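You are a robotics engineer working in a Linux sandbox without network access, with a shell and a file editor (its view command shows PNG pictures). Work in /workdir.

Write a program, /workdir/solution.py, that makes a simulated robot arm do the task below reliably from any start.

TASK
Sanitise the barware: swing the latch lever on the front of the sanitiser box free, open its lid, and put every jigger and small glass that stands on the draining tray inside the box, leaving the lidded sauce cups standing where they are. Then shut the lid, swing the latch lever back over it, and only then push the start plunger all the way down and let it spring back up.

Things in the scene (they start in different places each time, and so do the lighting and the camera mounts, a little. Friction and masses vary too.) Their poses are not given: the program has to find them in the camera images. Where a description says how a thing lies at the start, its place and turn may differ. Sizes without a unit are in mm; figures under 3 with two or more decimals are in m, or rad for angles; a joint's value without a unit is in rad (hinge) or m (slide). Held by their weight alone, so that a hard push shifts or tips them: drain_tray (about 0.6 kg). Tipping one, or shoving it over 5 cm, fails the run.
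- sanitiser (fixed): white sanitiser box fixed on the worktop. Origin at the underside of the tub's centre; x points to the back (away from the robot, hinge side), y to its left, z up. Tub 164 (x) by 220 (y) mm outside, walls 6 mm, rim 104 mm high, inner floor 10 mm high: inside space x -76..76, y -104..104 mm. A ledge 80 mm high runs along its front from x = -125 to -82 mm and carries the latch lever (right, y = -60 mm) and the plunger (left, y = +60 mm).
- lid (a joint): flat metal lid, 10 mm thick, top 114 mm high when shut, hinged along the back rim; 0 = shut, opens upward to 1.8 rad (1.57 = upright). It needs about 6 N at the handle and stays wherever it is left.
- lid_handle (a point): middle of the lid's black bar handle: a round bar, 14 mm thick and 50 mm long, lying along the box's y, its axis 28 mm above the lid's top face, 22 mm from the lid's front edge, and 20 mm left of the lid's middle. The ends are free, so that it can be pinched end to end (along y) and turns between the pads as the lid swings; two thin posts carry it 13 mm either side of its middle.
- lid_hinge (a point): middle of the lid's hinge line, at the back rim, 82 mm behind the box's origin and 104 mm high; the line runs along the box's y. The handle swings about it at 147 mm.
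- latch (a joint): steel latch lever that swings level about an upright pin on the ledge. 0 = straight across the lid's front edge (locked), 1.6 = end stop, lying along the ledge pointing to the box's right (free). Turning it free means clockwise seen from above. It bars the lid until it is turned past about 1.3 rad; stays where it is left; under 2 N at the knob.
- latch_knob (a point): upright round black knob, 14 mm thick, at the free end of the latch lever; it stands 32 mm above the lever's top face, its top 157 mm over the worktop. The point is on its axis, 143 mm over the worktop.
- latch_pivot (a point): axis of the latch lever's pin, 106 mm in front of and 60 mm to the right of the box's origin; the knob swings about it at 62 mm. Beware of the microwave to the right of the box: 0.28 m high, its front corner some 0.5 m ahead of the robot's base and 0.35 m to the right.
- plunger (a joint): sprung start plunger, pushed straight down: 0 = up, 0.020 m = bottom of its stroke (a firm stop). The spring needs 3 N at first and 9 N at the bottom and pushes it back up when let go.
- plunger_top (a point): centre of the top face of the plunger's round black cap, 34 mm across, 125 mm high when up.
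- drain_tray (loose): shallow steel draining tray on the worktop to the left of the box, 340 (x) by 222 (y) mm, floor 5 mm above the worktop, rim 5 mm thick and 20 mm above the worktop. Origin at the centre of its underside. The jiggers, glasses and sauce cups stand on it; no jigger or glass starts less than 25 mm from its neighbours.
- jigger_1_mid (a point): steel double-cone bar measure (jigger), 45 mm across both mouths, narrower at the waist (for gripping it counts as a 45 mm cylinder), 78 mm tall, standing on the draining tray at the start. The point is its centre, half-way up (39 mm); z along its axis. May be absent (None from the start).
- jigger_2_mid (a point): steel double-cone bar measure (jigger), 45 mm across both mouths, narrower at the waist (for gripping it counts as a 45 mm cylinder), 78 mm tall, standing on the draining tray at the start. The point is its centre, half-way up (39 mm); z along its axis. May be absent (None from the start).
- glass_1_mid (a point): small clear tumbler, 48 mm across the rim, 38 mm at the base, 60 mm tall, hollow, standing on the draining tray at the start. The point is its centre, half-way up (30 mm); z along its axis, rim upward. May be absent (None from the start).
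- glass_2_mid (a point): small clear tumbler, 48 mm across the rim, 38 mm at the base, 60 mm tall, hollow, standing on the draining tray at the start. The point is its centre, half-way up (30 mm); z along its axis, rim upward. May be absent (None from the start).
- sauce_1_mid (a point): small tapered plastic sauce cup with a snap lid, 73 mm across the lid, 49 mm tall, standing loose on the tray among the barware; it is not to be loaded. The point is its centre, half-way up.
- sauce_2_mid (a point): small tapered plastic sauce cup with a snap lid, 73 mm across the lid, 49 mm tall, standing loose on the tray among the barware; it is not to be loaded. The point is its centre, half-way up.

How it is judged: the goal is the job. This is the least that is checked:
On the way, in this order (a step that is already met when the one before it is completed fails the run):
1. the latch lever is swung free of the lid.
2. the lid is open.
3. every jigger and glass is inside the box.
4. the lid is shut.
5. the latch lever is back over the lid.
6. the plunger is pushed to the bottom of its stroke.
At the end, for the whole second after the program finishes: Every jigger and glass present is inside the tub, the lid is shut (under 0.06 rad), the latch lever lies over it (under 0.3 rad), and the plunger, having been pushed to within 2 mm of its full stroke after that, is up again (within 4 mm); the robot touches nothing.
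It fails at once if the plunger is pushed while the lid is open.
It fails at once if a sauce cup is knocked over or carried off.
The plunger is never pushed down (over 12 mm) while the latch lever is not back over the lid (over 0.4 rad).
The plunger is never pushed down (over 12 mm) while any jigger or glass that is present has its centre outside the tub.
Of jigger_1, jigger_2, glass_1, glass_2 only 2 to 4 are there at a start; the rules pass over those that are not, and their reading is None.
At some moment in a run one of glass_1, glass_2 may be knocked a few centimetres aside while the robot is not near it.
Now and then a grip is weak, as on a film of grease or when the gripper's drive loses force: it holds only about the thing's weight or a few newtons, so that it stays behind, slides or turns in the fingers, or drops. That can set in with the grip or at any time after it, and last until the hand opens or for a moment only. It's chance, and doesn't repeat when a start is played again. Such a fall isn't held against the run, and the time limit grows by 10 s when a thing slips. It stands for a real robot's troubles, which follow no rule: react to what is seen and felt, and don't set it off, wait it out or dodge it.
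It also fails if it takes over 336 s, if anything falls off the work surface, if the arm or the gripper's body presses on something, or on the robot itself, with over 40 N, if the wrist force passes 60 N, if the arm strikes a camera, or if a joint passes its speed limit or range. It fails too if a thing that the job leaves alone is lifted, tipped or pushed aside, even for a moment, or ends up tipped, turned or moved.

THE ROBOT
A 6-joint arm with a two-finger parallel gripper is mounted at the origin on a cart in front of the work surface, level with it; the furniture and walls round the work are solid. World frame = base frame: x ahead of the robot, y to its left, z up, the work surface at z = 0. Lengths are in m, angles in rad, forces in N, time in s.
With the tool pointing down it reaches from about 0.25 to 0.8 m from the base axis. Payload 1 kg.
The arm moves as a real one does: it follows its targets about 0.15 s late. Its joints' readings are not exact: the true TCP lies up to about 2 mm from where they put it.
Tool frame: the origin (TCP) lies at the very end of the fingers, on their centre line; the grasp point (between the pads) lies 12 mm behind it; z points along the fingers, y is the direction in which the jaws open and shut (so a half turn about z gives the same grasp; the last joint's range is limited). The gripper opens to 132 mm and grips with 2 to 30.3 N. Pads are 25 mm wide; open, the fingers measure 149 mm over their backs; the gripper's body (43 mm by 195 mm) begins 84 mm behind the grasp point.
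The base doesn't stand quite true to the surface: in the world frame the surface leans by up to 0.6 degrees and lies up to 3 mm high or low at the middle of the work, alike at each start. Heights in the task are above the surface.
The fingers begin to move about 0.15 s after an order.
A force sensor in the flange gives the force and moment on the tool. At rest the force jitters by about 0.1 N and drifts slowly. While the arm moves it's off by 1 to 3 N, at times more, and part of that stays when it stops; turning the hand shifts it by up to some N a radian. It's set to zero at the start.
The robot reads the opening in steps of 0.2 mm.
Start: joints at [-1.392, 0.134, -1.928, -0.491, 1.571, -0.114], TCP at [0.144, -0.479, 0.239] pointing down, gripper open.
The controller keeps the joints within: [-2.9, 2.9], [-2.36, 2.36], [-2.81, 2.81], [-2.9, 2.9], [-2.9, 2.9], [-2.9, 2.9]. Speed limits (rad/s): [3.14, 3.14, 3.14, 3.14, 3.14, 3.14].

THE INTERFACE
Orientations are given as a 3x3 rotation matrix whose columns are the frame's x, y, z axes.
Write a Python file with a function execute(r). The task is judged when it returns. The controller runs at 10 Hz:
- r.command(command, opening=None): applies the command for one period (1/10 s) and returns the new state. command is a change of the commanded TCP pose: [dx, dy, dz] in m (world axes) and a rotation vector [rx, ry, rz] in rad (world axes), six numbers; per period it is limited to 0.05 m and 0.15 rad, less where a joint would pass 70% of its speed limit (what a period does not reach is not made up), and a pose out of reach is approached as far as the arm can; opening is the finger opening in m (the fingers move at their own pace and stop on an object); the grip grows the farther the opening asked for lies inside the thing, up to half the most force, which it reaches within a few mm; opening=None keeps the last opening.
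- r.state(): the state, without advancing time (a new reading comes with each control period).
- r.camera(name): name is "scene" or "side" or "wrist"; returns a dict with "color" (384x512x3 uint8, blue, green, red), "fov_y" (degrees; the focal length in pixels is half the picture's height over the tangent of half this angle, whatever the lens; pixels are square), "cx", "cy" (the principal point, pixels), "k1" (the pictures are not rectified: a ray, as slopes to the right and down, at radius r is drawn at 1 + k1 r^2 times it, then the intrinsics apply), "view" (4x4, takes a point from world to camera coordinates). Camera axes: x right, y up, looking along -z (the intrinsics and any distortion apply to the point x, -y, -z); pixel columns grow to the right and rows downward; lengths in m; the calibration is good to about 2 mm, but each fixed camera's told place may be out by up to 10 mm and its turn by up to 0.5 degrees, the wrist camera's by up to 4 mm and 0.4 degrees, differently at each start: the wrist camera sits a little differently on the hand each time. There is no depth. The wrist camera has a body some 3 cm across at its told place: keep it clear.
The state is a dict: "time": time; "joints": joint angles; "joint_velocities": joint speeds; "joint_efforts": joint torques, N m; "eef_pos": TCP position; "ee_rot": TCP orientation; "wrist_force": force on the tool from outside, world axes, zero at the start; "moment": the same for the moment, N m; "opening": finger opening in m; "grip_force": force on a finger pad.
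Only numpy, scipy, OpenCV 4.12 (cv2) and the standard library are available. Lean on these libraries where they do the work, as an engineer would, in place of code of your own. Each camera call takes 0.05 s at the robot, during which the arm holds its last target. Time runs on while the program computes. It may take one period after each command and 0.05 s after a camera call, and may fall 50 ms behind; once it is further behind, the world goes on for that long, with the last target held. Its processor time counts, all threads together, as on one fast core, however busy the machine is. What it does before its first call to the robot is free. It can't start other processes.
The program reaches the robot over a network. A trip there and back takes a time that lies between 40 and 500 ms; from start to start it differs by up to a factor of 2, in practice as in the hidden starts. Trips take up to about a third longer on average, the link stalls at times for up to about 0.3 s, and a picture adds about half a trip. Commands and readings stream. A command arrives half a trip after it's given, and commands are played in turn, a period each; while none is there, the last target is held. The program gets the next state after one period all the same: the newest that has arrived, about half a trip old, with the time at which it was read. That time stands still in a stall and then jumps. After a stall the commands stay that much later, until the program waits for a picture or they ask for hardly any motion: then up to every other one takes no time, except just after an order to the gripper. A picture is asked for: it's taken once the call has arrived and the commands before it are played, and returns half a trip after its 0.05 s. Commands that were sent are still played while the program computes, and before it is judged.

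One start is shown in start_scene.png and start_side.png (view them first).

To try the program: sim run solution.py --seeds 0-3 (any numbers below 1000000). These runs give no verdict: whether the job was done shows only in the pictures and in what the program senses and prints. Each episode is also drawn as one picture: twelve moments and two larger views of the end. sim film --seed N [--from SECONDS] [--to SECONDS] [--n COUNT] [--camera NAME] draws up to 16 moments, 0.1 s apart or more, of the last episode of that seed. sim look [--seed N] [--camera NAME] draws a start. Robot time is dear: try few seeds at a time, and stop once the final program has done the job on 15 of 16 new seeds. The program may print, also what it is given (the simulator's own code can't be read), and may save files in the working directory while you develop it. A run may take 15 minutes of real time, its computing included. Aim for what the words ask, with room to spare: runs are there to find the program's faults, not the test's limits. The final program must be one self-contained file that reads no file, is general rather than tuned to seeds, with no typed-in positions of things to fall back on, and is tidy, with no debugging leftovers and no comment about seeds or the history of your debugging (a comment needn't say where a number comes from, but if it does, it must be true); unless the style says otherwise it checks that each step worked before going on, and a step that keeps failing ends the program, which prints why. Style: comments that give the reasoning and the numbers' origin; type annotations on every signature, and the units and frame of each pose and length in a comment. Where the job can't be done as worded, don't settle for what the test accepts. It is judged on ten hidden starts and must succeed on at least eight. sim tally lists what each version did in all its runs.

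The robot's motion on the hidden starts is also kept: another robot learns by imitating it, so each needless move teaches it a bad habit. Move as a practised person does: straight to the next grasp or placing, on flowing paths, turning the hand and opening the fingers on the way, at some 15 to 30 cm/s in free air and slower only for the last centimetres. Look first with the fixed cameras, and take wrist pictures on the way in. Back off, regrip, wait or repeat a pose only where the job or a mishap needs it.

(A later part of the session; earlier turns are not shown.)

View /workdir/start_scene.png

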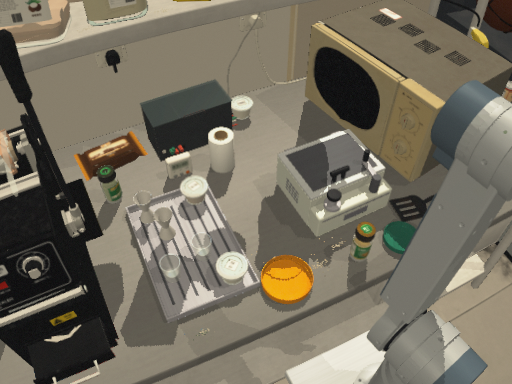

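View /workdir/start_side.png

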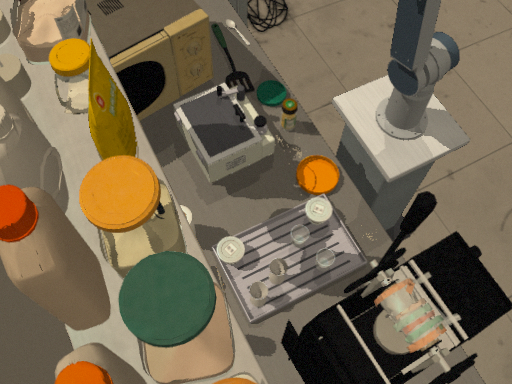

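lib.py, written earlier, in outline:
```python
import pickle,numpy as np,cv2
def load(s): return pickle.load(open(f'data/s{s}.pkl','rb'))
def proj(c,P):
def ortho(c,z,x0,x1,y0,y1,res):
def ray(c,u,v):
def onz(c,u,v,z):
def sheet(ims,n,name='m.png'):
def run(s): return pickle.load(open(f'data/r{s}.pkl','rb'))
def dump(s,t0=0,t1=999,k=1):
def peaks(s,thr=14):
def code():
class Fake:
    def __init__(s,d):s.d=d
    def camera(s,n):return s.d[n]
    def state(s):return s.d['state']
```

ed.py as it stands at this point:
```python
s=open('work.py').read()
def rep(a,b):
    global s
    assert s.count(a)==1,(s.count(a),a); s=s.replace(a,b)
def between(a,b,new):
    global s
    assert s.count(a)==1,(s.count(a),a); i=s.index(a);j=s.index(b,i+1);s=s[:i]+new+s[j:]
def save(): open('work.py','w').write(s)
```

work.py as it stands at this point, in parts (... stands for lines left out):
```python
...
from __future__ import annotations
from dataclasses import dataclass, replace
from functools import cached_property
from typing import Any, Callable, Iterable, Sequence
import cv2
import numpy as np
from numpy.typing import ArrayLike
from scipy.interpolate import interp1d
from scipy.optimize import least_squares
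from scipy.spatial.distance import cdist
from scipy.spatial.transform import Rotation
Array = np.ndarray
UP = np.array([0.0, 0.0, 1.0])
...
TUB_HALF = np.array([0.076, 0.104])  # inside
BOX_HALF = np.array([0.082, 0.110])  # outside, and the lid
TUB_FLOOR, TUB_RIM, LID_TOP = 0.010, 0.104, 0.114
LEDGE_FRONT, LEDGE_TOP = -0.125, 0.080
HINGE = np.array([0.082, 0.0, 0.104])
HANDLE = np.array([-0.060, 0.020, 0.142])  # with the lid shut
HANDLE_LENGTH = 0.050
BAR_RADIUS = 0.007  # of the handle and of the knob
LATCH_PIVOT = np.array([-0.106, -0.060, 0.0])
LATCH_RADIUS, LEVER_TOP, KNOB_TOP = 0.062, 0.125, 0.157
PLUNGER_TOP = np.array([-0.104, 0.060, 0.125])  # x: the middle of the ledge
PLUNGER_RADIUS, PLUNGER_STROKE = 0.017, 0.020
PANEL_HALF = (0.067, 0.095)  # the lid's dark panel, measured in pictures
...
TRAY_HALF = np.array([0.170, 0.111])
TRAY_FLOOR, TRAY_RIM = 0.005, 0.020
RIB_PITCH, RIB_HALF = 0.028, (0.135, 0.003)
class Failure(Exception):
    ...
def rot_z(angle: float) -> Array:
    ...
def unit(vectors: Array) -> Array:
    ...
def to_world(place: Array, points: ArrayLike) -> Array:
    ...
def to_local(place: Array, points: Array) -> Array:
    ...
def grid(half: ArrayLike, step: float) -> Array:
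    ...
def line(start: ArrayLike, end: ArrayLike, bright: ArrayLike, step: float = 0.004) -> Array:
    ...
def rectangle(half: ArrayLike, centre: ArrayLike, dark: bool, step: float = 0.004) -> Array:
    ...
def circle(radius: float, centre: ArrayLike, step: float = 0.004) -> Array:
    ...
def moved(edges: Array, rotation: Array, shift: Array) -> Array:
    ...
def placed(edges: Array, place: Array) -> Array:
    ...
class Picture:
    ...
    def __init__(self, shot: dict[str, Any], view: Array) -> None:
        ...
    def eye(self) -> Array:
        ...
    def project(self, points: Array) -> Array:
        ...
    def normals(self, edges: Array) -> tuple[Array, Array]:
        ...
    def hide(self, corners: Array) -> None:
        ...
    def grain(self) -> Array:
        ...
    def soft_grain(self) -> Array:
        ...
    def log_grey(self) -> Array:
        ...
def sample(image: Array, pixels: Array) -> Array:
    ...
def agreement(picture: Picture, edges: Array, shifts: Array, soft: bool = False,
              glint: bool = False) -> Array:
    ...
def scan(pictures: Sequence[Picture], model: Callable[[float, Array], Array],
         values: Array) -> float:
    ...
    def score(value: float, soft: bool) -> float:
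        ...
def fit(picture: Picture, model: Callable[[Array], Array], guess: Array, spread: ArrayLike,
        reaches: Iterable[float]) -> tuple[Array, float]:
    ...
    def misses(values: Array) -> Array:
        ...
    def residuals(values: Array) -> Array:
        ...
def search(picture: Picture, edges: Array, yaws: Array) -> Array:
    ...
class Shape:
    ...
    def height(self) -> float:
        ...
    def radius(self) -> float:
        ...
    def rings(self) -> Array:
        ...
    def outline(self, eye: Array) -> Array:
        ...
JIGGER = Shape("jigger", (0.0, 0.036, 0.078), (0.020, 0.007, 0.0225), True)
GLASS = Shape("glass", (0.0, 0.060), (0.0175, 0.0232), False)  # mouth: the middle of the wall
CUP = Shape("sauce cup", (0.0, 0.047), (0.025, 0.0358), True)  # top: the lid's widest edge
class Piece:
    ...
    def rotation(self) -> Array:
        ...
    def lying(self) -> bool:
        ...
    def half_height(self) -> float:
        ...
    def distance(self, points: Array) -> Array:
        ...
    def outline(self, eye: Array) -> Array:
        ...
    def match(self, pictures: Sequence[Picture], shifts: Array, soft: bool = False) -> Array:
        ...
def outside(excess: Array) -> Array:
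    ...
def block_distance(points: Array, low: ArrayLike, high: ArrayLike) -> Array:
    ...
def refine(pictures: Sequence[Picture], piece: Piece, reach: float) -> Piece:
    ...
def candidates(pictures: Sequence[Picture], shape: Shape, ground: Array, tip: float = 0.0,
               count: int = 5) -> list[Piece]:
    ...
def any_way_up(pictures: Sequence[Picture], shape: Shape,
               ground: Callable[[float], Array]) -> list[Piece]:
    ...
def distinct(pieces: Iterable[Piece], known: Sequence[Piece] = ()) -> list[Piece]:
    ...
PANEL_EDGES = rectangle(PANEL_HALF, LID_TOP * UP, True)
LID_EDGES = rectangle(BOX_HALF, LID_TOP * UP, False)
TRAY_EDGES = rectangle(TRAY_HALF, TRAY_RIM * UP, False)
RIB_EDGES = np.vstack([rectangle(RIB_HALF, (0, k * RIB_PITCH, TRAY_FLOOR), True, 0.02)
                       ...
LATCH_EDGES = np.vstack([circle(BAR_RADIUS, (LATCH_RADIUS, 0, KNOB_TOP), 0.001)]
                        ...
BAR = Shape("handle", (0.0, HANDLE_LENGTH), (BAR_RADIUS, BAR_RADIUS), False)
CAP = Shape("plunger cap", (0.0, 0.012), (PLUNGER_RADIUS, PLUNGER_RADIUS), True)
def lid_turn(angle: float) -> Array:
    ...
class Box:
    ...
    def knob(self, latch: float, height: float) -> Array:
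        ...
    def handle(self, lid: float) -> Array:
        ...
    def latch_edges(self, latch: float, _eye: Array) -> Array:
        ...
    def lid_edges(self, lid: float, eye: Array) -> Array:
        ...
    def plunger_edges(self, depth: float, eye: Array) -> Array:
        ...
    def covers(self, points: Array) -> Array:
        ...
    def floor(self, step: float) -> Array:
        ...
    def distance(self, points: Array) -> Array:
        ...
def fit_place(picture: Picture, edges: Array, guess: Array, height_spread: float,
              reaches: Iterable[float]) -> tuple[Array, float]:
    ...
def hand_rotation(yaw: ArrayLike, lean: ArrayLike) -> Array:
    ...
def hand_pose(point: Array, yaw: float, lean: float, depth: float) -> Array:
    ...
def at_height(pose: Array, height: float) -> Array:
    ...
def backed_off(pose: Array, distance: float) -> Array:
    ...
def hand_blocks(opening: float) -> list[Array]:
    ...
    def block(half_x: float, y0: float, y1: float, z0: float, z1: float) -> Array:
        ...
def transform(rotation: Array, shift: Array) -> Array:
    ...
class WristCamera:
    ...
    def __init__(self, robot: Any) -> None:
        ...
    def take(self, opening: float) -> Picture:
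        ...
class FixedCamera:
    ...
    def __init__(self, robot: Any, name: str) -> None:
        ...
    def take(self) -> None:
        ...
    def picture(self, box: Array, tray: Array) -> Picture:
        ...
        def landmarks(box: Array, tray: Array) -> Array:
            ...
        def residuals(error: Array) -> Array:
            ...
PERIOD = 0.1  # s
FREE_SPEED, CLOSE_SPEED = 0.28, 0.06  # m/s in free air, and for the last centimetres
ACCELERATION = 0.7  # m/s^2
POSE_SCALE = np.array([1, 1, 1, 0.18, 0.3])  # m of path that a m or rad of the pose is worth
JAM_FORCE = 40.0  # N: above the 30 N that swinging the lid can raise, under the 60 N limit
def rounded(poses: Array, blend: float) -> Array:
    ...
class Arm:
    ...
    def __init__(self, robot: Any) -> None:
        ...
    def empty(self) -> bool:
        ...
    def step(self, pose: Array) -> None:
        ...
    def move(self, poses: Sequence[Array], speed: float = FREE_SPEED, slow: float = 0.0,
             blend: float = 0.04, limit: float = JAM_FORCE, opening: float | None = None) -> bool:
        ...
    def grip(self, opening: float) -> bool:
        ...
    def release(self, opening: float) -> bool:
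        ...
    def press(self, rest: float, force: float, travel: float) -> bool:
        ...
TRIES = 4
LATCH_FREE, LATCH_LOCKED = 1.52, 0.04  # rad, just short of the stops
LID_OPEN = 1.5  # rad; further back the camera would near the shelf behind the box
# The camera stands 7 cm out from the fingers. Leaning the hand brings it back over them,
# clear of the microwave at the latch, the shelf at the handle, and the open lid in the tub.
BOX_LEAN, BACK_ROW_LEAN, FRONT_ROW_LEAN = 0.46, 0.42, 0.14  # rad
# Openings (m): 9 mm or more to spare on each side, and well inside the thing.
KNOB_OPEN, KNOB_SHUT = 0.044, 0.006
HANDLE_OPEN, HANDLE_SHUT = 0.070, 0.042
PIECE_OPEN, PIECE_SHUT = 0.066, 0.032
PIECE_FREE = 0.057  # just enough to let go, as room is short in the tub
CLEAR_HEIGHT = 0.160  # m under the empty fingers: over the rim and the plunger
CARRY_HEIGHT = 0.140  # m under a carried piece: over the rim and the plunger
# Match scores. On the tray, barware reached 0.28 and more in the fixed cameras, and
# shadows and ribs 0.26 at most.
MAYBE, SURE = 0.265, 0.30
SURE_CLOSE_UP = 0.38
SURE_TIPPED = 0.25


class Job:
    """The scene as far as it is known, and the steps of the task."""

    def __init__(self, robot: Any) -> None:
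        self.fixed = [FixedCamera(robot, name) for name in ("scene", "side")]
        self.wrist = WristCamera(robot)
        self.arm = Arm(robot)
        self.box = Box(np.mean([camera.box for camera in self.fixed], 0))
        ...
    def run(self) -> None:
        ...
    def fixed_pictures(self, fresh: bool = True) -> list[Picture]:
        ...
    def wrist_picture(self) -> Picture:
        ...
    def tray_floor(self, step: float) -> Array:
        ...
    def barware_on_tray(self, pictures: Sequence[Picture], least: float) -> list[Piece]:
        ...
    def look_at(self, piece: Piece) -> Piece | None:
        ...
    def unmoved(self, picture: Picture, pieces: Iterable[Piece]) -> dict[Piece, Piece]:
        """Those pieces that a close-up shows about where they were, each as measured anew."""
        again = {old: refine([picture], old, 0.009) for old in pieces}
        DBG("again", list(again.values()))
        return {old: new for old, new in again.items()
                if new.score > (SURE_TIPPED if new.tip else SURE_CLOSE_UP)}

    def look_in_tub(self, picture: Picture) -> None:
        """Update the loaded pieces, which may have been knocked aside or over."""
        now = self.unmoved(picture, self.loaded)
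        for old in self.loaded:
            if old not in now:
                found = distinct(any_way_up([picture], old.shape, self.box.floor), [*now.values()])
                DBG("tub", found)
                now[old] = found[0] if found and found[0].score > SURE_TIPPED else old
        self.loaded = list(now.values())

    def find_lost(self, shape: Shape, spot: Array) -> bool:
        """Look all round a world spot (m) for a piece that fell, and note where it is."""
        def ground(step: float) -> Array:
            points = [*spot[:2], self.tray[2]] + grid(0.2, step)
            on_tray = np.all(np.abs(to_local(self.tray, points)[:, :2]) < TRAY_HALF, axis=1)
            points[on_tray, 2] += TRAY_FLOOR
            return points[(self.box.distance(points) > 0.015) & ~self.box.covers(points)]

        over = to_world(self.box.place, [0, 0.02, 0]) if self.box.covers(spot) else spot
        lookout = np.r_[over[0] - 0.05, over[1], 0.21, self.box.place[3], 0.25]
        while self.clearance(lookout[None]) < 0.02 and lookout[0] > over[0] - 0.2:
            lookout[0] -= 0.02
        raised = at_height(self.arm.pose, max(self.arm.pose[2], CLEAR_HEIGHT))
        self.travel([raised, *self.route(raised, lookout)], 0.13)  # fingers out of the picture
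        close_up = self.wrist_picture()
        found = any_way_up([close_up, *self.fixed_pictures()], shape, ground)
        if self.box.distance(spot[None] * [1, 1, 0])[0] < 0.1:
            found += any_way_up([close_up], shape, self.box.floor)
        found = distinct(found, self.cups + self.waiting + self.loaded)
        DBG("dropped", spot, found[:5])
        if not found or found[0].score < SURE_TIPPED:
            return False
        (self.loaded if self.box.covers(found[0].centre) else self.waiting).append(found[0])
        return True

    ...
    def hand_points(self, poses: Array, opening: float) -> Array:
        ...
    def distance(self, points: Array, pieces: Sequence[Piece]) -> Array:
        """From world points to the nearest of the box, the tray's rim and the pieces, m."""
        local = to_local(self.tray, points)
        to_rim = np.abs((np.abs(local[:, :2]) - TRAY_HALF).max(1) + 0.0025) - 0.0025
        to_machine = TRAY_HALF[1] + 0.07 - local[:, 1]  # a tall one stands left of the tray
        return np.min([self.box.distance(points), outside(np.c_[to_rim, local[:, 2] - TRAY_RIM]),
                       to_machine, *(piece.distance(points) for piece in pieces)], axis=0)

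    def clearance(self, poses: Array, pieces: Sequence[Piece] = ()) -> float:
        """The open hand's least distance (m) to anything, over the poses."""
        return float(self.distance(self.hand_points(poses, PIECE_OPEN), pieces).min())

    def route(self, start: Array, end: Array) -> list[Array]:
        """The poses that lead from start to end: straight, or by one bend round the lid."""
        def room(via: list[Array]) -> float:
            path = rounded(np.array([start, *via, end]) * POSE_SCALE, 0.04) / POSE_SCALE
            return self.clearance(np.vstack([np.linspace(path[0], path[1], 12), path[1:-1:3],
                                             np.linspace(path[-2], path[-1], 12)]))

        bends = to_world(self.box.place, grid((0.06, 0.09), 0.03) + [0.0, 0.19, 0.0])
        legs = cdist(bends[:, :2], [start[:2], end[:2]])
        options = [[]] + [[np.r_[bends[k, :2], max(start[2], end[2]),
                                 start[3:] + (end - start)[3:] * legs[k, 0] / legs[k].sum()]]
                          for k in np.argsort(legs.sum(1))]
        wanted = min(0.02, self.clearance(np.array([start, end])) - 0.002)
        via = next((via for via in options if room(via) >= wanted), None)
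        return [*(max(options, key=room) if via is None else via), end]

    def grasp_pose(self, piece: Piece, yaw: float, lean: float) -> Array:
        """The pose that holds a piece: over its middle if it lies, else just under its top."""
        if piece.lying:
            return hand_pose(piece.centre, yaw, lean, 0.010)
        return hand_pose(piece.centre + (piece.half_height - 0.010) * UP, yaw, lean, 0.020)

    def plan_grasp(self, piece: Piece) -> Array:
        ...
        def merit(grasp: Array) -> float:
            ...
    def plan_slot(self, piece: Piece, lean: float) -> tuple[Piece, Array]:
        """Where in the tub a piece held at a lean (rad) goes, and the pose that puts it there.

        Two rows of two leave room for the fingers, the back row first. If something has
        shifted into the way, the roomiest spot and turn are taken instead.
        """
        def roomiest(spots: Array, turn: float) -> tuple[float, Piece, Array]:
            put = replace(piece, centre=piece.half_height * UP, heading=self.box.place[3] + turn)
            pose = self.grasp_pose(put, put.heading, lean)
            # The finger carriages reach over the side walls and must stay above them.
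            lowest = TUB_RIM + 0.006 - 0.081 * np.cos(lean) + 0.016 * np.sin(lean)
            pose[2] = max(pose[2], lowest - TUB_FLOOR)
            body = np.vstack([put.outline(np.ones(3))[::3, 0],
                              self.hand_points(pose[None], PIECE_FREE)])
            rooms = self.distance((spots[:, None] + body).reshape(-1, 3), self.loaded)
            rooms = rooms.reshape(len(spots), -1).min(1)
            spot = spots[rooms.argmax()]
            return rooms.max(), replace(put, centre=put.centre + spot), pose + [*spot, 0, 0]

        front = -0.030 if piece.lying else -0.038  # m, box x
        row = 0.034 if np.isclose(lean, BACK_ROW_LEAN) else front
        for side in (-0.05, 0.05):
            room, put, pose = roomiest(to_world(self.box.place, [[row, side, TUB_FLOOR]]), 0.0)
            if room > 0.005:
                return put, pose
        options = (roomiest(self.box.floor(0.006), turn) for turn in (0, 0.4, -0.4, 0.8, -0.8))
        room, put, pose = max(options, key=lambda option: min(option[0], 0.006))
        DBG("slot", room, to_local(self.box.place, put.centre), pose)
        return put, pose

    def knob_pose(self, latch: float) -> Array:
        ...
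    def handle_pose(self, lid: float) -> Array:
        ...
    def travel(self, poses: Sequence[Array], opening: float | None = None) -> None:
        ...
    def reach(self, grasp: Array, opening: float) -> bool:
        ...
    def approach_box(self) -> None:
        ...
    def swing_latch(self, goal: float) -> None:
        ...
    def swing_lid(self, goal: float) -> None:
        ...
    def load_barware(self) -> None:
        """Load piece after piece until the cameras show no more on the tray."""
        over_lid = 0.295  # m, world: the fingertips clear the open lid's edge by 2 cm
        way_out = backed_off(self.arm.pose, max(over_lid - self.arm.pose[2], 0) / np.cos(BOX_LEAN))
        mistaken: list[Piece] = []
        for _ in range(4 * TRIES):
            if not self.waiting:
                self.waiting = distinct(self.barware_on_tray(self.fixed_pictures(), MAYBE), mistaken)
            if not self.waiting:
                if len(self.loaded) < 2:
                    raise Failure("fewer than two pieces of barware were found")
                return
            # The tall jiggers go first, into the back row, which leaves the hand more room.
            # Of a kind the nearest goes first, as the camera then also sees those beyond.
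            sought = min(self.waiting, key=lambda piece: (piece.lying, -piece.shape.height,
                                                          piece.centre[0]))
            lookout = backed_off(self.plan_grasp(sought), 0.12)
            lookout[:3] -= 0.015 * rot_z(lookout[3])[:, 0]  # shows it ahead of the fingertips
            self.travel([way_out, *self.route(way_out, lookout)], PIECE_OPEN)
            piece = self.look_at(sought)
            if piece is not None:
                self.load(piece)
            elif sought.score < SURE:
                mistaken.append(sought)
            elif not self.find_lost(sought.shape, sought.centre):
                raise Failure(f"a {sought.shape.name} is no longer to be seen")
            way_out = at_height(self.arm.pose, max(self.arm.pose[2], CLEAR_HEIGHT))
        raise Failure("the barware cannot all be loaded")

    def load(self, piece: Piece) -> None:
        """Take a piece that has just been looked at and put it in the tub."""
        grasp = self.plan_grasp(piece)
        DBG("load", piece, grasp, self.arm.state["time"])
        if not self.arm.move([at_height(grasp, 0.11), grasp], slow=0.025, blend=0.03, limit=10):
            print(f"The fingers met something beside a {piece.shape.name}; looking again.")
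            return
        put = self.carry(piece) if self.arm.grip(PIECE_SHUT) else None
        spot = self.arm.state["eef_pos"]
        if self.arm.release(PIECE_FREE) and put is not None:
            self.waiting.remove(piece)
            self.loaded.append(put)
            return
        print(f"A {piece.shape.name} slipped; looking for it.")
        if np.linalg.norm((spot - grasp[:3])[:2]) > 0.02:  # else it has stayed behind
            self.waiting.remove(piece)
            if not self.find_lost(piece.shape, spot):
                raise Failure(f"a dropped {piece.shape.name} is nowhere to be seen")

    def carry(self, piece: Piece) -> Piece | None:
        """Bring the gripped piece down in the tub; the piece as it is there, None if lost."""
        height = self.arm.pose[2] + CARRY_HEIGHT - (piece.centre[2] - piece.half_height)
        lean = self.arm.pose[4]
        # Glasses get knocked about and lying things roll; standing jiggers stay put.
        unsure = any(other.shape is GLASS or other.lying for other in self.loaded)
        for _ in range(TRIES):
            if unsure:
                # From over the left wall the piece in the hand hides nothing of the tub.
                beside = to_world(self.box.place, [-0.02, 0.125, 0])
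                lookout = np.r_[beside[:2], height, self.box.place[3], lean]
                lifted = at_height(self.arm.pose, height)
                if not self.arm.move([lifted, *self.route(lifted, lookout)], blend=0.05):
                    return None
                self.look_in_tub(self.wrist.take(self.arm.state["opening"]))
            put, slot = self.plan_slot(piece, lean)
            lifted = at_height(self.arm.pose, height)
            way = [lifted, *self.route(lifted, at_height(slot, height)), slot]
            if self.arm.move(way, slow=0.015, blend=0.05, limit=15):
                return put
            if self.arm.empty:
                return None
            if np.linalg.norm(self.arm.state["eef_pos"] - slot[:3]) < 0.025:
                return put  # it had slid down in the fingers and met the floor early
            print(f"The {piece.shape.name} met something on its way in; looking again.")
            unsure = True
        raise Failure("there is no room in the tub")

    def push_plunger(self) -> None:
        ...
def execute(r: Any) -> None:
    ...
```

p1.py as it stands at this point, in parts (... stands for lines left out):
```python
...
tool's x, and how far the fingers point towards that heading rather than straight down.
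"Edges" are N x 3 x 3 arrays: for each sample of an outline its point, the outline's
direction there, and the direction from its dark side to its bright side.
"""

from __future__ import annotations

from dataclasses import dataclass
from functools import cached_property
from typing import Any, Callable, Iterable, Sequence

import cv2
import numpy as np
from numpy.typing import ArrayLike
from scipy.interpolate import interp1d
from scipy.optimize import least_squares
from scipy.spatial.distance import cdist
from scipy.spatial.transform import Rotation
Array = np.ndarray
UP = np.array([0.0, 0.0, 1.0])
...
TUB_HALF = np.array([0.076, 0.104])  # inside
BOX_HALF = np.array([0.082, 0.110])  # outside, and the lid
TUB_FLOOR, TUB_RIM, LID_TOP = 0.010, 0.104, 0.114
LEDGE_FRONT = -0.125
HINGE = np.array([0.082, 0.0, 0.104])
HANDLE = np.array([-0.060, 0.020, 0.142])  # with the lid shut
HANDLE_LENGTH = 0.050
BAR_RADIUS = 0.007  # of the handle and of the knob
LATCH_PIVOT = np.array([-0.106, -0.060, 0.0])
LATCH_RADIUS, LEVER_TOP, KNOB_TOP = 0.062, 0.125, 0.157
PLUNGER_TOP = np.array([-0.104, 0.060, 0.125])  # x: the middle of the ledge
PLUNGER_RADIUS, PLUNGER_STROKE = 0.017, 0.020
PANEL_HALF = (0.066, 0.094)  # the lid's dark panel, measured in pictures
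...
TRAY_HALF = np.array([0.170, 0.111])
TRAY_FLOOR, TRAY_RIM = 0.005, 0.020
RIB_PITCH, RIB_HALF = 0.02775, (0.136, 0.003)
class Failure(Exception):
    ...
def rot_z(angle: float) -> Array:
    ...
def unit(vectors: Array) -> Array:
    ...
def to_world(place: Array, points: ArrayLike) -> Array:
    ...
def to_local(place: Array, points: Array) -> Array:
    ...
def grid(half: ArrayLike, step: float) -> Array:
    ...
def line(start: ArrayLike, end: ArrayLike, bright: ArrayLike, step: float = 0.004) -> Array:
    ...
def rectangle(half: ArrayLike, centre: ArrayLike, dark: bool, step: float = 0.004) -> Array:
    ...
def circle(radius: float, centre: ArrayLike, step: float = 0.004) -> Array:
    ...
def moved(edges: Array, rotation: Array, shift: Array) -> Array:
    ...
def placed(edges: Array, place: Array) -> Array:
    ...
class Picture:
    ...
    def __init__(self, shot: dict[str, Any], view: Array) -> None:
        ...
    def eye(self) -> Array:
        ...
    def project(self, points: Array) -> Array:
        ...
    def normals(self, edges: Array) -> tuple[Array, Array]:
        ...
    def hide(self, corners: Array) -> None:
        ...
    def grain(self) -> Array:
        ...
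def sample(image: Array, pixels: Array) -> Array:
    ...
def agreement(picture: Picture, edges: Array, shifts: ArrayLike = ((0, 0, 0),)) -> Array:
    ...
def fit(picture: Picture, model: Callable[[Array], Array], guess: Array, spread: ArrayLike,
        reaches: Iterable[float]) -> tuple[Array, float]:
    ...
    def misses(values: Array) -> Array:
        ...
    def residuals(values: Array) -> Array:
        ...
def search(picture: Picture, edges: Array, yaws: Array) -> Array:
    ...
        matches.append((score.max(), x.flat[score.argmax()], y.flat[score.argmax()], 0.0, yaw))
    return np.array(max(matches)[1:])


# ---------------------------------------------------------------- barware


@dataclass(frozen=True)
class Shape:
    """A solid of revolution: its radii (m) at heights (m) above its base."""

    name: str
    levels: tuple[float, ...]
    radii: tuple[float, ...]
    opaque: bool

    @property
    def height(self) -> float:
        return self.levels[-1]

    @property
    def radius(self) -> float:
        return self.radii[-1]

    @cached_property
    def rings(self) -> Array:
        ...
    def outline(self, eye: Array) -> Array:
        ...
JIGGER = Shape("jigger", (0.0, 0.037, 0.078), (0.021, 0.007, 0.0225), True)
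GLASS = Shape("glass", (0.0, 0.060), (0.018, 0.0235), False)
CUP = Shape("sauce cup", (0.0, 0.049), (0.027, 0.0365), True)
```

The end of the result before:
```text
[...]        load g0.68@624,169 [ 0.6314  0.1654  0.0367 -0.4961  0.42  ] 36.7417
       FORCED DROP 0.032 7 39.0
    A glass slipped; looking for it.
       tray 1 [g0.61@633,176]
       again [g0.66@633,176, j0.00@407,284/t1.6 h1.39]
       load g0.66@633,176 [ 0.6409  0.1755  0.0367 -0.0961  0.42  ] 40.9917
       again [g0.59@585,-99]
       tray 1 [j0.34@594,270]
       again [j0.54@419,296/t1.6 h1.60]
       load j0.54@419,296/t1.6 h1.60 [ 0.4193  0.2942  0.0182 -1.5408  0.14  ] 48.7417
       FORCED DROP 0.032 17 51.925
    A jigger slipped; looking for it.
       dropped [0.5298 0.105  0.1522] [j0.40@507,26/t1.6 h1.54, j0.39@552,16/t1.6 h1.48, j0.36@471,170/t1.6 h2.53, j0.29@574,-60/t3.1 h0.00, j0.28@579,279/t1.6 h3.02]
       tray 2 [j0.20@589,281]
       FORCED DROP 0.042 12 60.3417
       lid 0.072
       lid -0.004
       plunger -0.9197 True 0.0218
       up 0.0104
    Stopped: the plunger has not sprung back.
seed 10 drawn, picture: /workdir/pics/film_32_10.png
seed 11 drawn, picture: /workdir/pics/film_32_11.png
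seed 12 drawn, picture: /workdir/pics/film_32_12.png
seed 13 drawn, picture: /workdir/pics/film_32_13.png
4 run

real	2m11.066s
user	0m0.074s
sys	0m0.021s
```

```bash
cd /workdir; python3 -c "
from lib import *
I=[]
for s in(10,11,12,13):
  P=run(s)[1]
  for i,p in enumerate(P[3:],3):
    if p[0]=='wrist' and p[2]['opening']>.12:
      im=p[1]['color'].copy();cv2.putText(im,'%d #%d %.0f'%(s,i,p[2]['time']),(5,20),0,.7,(0,255,255),2);I.append(im)
I+=[run(12)[1][-1][1]['color']]
sheet(I,4);dump(12,63,65)"
```

View /workdir/m.png

```text
63.17 [475. 300. 133.] [476.2 302.  136.8] [-1.   0.6  0. ] 0.066 66.1 0.0
63.27 [471. 293. 127.] [476.3 302.1 136.6] [-1.1  0.3  0.3] 0.066 66.1 0.0
63.37 [466. 282. 117.] [476.6 302.2 136.6] [-0.3  0.8  0.9] 0.066 66.1 0.0
63.46 [462. 274.  96.] [473.9 299.9 132.2] [0.6 1.5 0.9] 0.066 66.1 0.0
63.57 [461. 272.  72.] [468.4 290.9 121.6] [-0.1  1.8  1.3] 0.066 66.1 0.0
63.66 [461. 272.  55.] [465.3 282.9 111.7] [-0.9  1.5  1.5] 0.066 66.1 0.0
63.77 [461. 272.  44.] [462.5 276.8  91.1] [-0.1 -0.1  0.8] 0.066 66.1 0.0
63.86 [461. 272.  38.] [461.  274.6  71.5] [0.4 0.9 1. ] 0.066 66.1 0.0
63.96 [461. 272.  32.] [460.3 274.   55.1] [-1.5 -0.3  8.6] 0.066 66.1 7.1
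```

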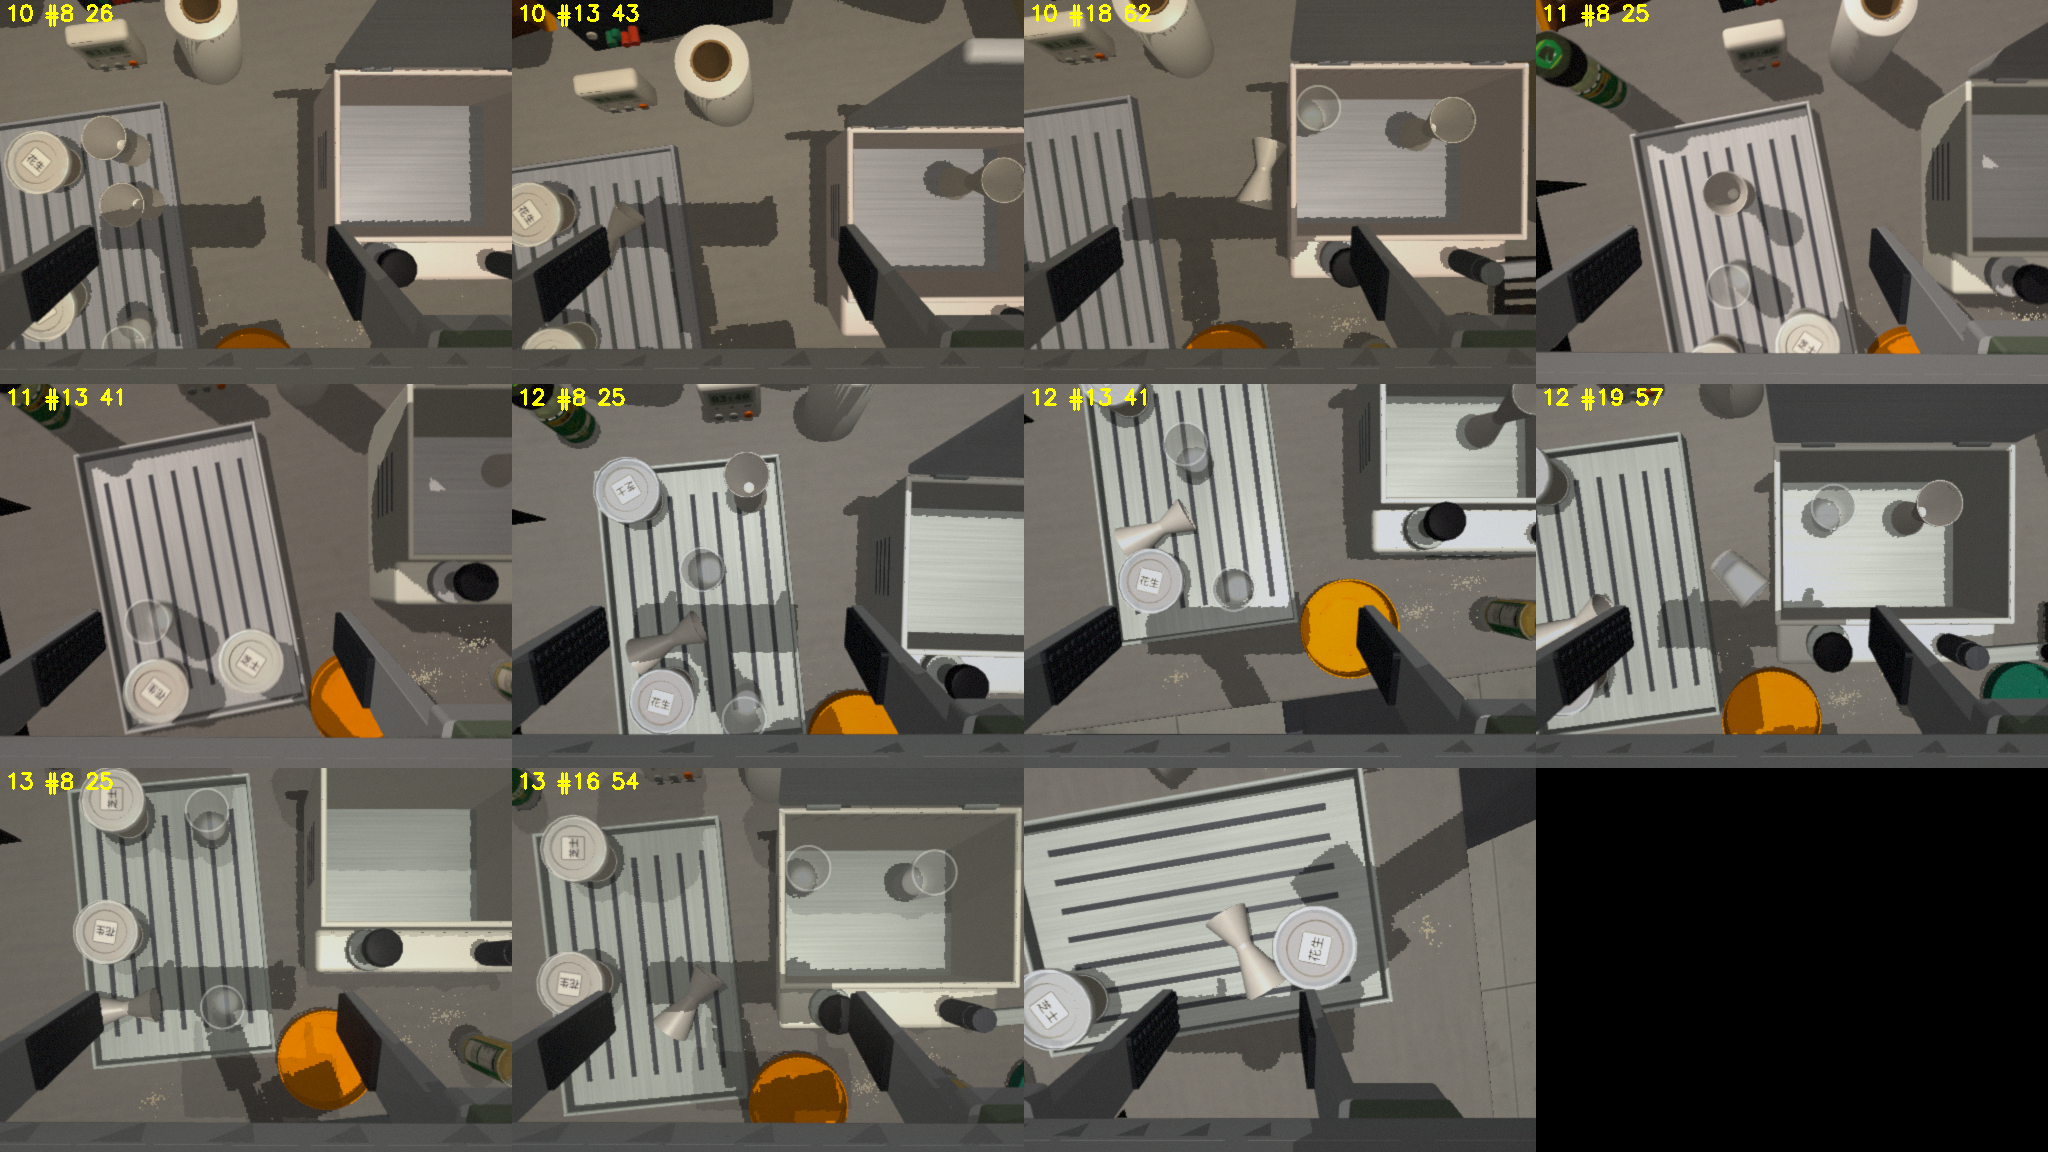

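```bash
cd /workdir; python3 - <<'E'
from ed import *
between("PIECE_OPEN, PIECE_SHUT = ","CLEAR_HEIGHT = ",'''# Added to a piece's width (m): to come down round it, to slip into a tight spot or let go
# in the tub, and to grip it, even at the narrow end of a glass.
ROOMY, TIGHT, SQUEEZE = 0.020, 0.009, -0.014
''')
rep('''class Job:
''','''@dataclass
class Grasp:
    """A way to take hold of a piece."""

    piece: Piece
    pose: Array
    width: float  # m of the piece between the pads
    opening: float  # m on the way down
    room: float = 0.0  # m between the hand and anything else


class Job:
''')
between("    def clearance(","    def route(",'''    def clearance(self, poses: Array, opening: float, pieces: Sequence[Piece] = ()) -> float:
        """The hand's least distance (m) to anything, over the poses, at an opening (m)."""
        return float(self.distance(self.hand_points(poses, opening), pieces).min())

''')
rep("def route(self, start: Array, end: Array) ->","def route(self, start: Array, end: Array, opening: float) ->")
rep("np.linspace(path[-2], path[-1], 12)]))","np.linspace(path[-2], path[-1], 12)]), opening)")
rep("self.clearance(np.array([start, end]))","self.clearance(np.array([start, end]), opening)")
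between("    def grasp_pose(","        def roomiest",'''    def plan_grasp(self, piece: Piece) -> Grasp:
        """The grasp with room round the hand that needs the least turn into the tub."""
        def option(point: Array, depth: float, yaw: float, lean: float, width: float,
                   spare: float) -> Grasp:
            pose = hand_pose(point, yaw, lean, depth)
            descent = np.linspace(pose, at_height(pose, 0.19), 4)
            return Grasp(piece, pose, width, width + spare,
                         self.clearance(descent, width + spare, others))

        def merit(grasp: Grasp) -> float:
            # Room outside the fingers is worth no more than the room left inside them.
            room = min(grasp.room, 0.7 * (grasp.opening - grasp.width))
            return room - 0.002 * abs(grasp.pose[3] - self.box.place[3])

        others = [other for other in self.cups + self.waiting if other is not piece]
        across = 2 * piece.shape.radius
        if not piece.lying:
            # Just under the top: it hangs upright even if it can turn in the pads.
            point = piece.centre + (piece.half_height - 0.010) * UP
            lean = BACK_ROW_LEAN if len(self.loaded) < 2 else FRONT_ROW_LEAN
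            return max((option(point, 0.020, self.box.place[3] + turn, lean, across, spare)
                        for turn in np.arange(-1.65, 1.66, 0.15) for spare in (ROOMY, TIGHT)),
                       key=merit)
        # Round its middle or, where it has rolled up against something, end to end.
        options = []
        for quarter in range(4):
            yaw = np.angle(np.exp(1j * (piece.heading + quarter * np.pi / 2)))
            if abs(yaw) < 2.2:  # within the last joint's range
                options += [option(piece.centre + shift * rot_z(yaw)[:, 0], 0.011, yaw, lean,
                                   piece.shape.height if quarter % 2 else across, spare)
                            for shift in (0, -0.007, 0.007) for spare in (ROOMY, TIGHT)
                            for lean in (FRONT_ROW_LEAN, BACK_ROW_LEAN)]
        return max(options, key=lambda grasp: merit(grasp) + 0.004 * (grasp.width == across))

    def plan_slot(self, grasp: Grasp) -> tuple[Piece, Array]:
        """Where in the tub the grasped piece goes, and the pose that puts it there.

        Two rows of two leave room for the fingers, the back row first. If something has
        shifted into the way, the roomiest spot and turn are taken instead.
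        """
''')
between("            put = replace(piece, centre=piece.half","            # The finger carr",'''            swing = self.box.place[3] + turn - yaw
            put = replace(piece, centre=piece.half_height * UP, heading=piece.heading + swing)
            tcp = put.centre + rot_z(swing) @ (grasp.pose[:3] - piece.centre)
            pose = np.r_[tcp, yaw + swing, lean]
''')
rep("self.hand_points(pose[None], PIECE_FREE)","self.hand_points(pose[None], grasp.width + TIGHT)")
rep("        front = -0.030","        piece, (yaw, lean) = grasp.piece, grasp.pose[3:]\n        front = -0.030")
rep('''            lookout = backed_off(self.plan_grasp(sought), 0.12)
''','''            plan = self.plan_grasp(sought)
            lookout = backed_off(plan.pose, 0.12)
''')
rep("self.travel([way_out, *self.route(way_out, lookout)], PIECE_OPEN)","self.travel([way_out, *self.route(way_out, lookout, plan.opening)], plan.opening)")
between("        DBG(\"load\"","        # Glasses get knocked",'''        DBG("load", piece, grasp.pose, grasp.opening, grasp.room, self.arm.state["time"])
        if grasp.room < 0.001:
            raise Failure(f"there is no room for the fingers round a {piece.shape.name}")
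        self.arm.opening = grasp.opening
        if not self.arm.move([at_height(grasp.pose, 0.11), grasp.pose], blend=0.03, limit=10,
                             slow=0.03 if grasp.room > 0.006 else 0.05):
            print(f"The fingers met something beside a {piece.shape.name}; looking again.")
            return
        put = self.carry(grasp) if self.arm.grip(grasp.width + SQUEEZE) else None
        gone = (self.arm.state["eef_pos"] - grasp.pose[:3]) * [1, 1, 0]
        if self.arm.release(grasp.width + TIGHT) and put is not None:
            self.waiting.remove(piece)
            self.loaded.append(put)
            return
        print(f"A {piece.shape.name} slipped; looking for it.")
        unnoticed = 0.04  # m that the hand moves on before the fingers have closed
        if np.linalg.norm(gone) > unnoticed:  # else it has stayed behind
            self.waiting.remove(piece)
            if not self.find_lost(piece.shape, piece.centre + gone - unnoticed * unit(gone)):
                raise Failure(f"a dropped {piece.shape.name} is nowhere to be seen")

    def carry(self, grasp: Grasp) -> Piece | None:
        """Bring the gripped piece down in the tub; the piece as it is there, None if lost."""
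        def over(goal: Array) -> list[Array]:
            lifted = at_height(self.arm.pose, height)
            return [lifted, *self.route(lifted, at_height(goal, height), grasp.width)]

        piece = grasp.piece
        height = grasp.pose[2] + CARRY_HEIGHT - (piece.centre[2] - piece.half_height)
''')
between("                lookout = np.r_[beside","                return put\n",'''                lookout = np.r_[beside, self.box.place[3], grasp.pose[4]]
                if not self.arm.move(over(lookout), blend=0.05):
                    return None
                self.look_in_tub(self.wrist.take(grasp.width))
            put, slot = self.plan_slot(grasp)
            if self.arm.move([*over(slot), slot], slow=0.015, blend=0.05, limit=15):
''')
rep("self.clearance(lookout[None]) <","self.clearance(lookout[None], wide) <")
rep("        over = to_world(self.box.place, [0, 0.02","        wide = 0.13  # m of opening: fingers out of the picture\n        over = to_world(self.box.place, [0, 0.02")
rep("self.route(raised, lookout)], 0.13)  # fingers out of the picture","self.route(raised, lookout, wide)], wide)")
rep("found += any_way_up([close_up], shape, self.box.floor)","found += self.search_tub(close_up, shape)")
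rep("distinct(any_way_up([picture], old.shape, self.box.floor), [*now.values()])","distinct(self.search_tub(picture, old.shape), [*now.values()])")
rep("    def look_in_tub(",'''    def search_tub(self, picture: Picture, shape: Shape) -> list[Piece]:
        """Matches of a shape in the tub, whose own edges would pass for a lying piece's sides."""
        corners = np.array([[1, 1, 1], [1, -1, 1], [-1, -1, 1], [-1, 1, 1]])
        floor, mouth = (picture.project(to_world(self.box.place, corners * [*TUB_HALF, z]))
                        .round().astype(np.int32) for z in (TUB_FLOOR, TUB_RIM))
        plain = cv2.fillConvexPoly(np.zeros_like(picture.clear), mouth, 1)
        cv2.polylines(plain, [floor, mouth, *np.stack([floor, mouth], axis=1)], True, 0, 7)
        inside = copy(picture)
        inside.grain, inside.soft_grain = (grain * np.dstack([plain, plain, np.ones_like(plain)])
                                           for grain in (picture.grain, picture.soft_grain))
        return [piece for piece in any_way_up([inside], shape, self.box.floor)
                if self.box.distance(piece.outline(picture.eye)[:, 0]).min() > -0.002]

    def look_in_tub(''')
rep("from dataclasses","from copy import copy\nfrom dataclasses")
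save()
from lib import *
m=code();D=m.DBG
for s in(10,11,12,13):
    m.DBG=lambda*a:0;j,f,P=job(m,s);m.DBG=D
    for i,p in enumerate(P[3:],3):
        if p[0]=='wrist' and p[2]['opening']>.12:
            for q in P[i:i+3]:f.d[q[0]]=q[1]
            j.tray=m.fit_place(j.wrist.take(.13),m.RIB_EDGES,j.tray,.002,(6,2))[0] if i==8 and s!=10 else j.tray
            j.waiting=[];j.loaded=[];j.arm.opening=.13;sh=m.GLASS if (s,i) in((11,13),(12,13),(12,19)) else m.JIGGER
            print(s,i,end='');j.find_lost(sh,p[2]['eef_pos']+[.05,.04,0])
            if j.waiting:g=j.plan_grasp(j.waiting[0]);print('      ',g.pose,g.opening,g.room,m.to_local(j.box.place,j.plan_slot(g)[0].centre))
m.DBG=lambda*a:0
for s in(6,7,8,9,11,13):
    j,f,P=job(m,s);ps=[]
    for k in(3,-2,-1):f.d['wrist']=P[k][1];ps.append(j.wrist.take(P[k][2]['opening']))
    G=np.mgrid[-6:7,-4:5,-8:5].reshape(3,-1).T*.001
    for h in(.006,.01,.014):
        m.CAP=m.Shape('c',(0.,h),(.017,.017),True)
        S=sum(m.agreement(p,j.box.plunger_edges(0,p.eye),G@m.rot_z(j.box.place[3]).T) for p in ps);print(s,h,G[S.argmax()],S.max().round(2),end=' | ')
    print()
E
```

```text
10 8   dropped [0.5768 0.0973 0.2117] [j0.43@566,160, j0.42@635,169, j0.25@558,279/t1.6 h2.94, j0.25@404,189, j0.24@682,217/t1.6 h2.30]
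       [ 0.5738  0.1586  0.0547 -0.1381  0.42  ] 0.065 0.029237834755002537 [ 0.034 -0.05   0.049]
10 13   dropped [0.6344 0.0895 0.2094] [j0.36@591,211/t1.6 h2.30, j0.25@563,277/t1.6 h0.00, j0.21@680,229/t1.6 h2.15, j0.20@521,121/t3.1 h0.00, j0.18@580,31/t3.1 h0.00]
   slot 0.0105 [-0.03    0.      0.0315] [ 0.5392 -0.1579  0.0322 -0.1381  0.14  ]
       [0.5925 0.212  0.0156 0.7254 0.14  ] 0.098 0.023456984688598907 [-0.03    0.      0.0315]
10 18   dropped [0.5695 0.0328 0.2104] [j0.60@573,-22/t1.6 h2.73, j0.51@595,-213, j0.41@624,-87/t3.1 h0.00, j0.34@593,-169/t3.1 h0.00, j0.19@506,-23/t3.1 h0.00]
   slot 0.0105 [0.042  0.     0.0315] [ 0.6065 -0.1673  0.0427 -0.1381  0.42  ]
       [ 0.574  -0.0194  0.0115 -1.9826  0.42  ] 0.087 0.006100140577841431 [0.042  0.     0.0315]
11 8   dropped [0.6001 0.233  0.2093] [j0.49@592,227/t3.1 h0.00, j0.26@803,380/t1.6 h1.63, j0.26@684,427/t1.6 h-0.21, j0.25@491,82/t1.6 h1.54, j0.22@540,177/t3.1 h0.00]
       [ 0.6001  0.225   0.0562 -0.1881  0.42  ] 0.065 0.06904335734762253 [ 0.034 -0.05   0.049]
11 13   dropped [0.5213 0.2249 0.2067] [g0.46@478,273, g0.31@471,368/t1.6 h4.68, g0.30@513,370/t1.6 h4.71, g0.30@708,323/t3.1 h0.00]
       [ 0.4859  0.2718  0.0382 -0.1881  0.42  ] 0.0664 0.024077595768902726 [ 0.034 -0.05   0.04 ]
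12 8   dropped [0.5643 0.2166 0.209 ] [j0.53@644,160/t3.1 h0.00, j0.30@468,276/t1.6 h4.74, j0.27@559,225/t3.1 h0.00, j0.27@547,89/t1.6 h1.54, j0.22@750,358]
       [ 0.6519  0.159   0.0561 -0.1303  0.42  ] 0.065 0.029243273546525773 [ 0.034 -0.05   0.049]
12 13   dropped [0.4233 0.205  0.2104] [g0.43@401,190/t3.1 h0.00, g0.31@460,376/t1.6 h4.68, g0.31@493,95/t1.6 h1.51, g0.31@507,289/t1.6 h1.54, g0.29@556,215]
       [ 0.4065  0.1842  0.0381 -0.8803  0.42  ] 0.0664 0.016591808606695457 [ 0.034 -0.05   0.04 ]
12 19   dropped [0.5256 0.0802 0.2102] [g0.59@567,-31/t3.1 h0.00, g0.49@556,-145, g0.46@512,77/t1.6 h3.81, g0.32@503,-139/t1.6 h0.06, g0.27@552,-86/t1.6 h6.11]
13 8   dropped [0.4784 0.1994 0.2113] [j0.50@420,295/t1.6 h1.60, j0.27@405,52/t1.6 h1.43, j0.25@423,179, j0.24@339,97/t3.1 h0.00, j0.24@629,174/t3.1 h0.00]
       [ 0.4202  0.2864  0.017  -1.5408  0.14  ] 0.065 0.01181636242403717 [-0.03   -0.05    0.0315]
13 16   dropped [0.5328 0.1426 0.2103] [j0.38@597,33, j0.35@581,-91, j0.34@471,170/t1.6 h5.58, j0.31@582,280/t1.6 h-0.09, j0.28@524,-97/t1.6 h6.11]
6 0.006 [ 0.002 -0.001 -0.008] 1.66 | 6 0.01 [ 0.001  0.    -0.008] 1.57 | 6 0.014 [ 0.001  0.    -0.007] 1.53 | 
7 0.006 [ 0.003 -0.001 -0.006] 1.49 | 7 0.01 [ 0.002  0.    -0.008] 1.39 | 7 0.014 [ 0.002  0.001 -0.004] 1.34 | 
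8 0.006 [ 0.002 -0.001 -0.006] 1.36 | 8 0.01 [ 0.001  0.    -0.008] 1.25 | 8 0.014 [ 0.001  0.    -0.002] 1.18 | 
9 0.006 [ 0.001  0.    -0.008] 1.65 | 9 0.01 [ 0.001  0.001 -0.008] 1.59 | 9 0.014 [ 0.     0.001 -0.007] 1.54 | 
11 0.006 [ 0.001 -0.001 -0.008] 1.38 | 11 0.01 [ 0.001  0.    -0.008] 1.35 | 11 0.014 [ 0.     0.001 -0.008] 1.3 | 
13 0.006 [ 0.001  0.    -0.008] 1.42 | 13 0.01 [ 0.001  0.001 -0.008] 1.35 | 13 0.014 [ 0.001  0.001 -0.008] 1.28 |
```

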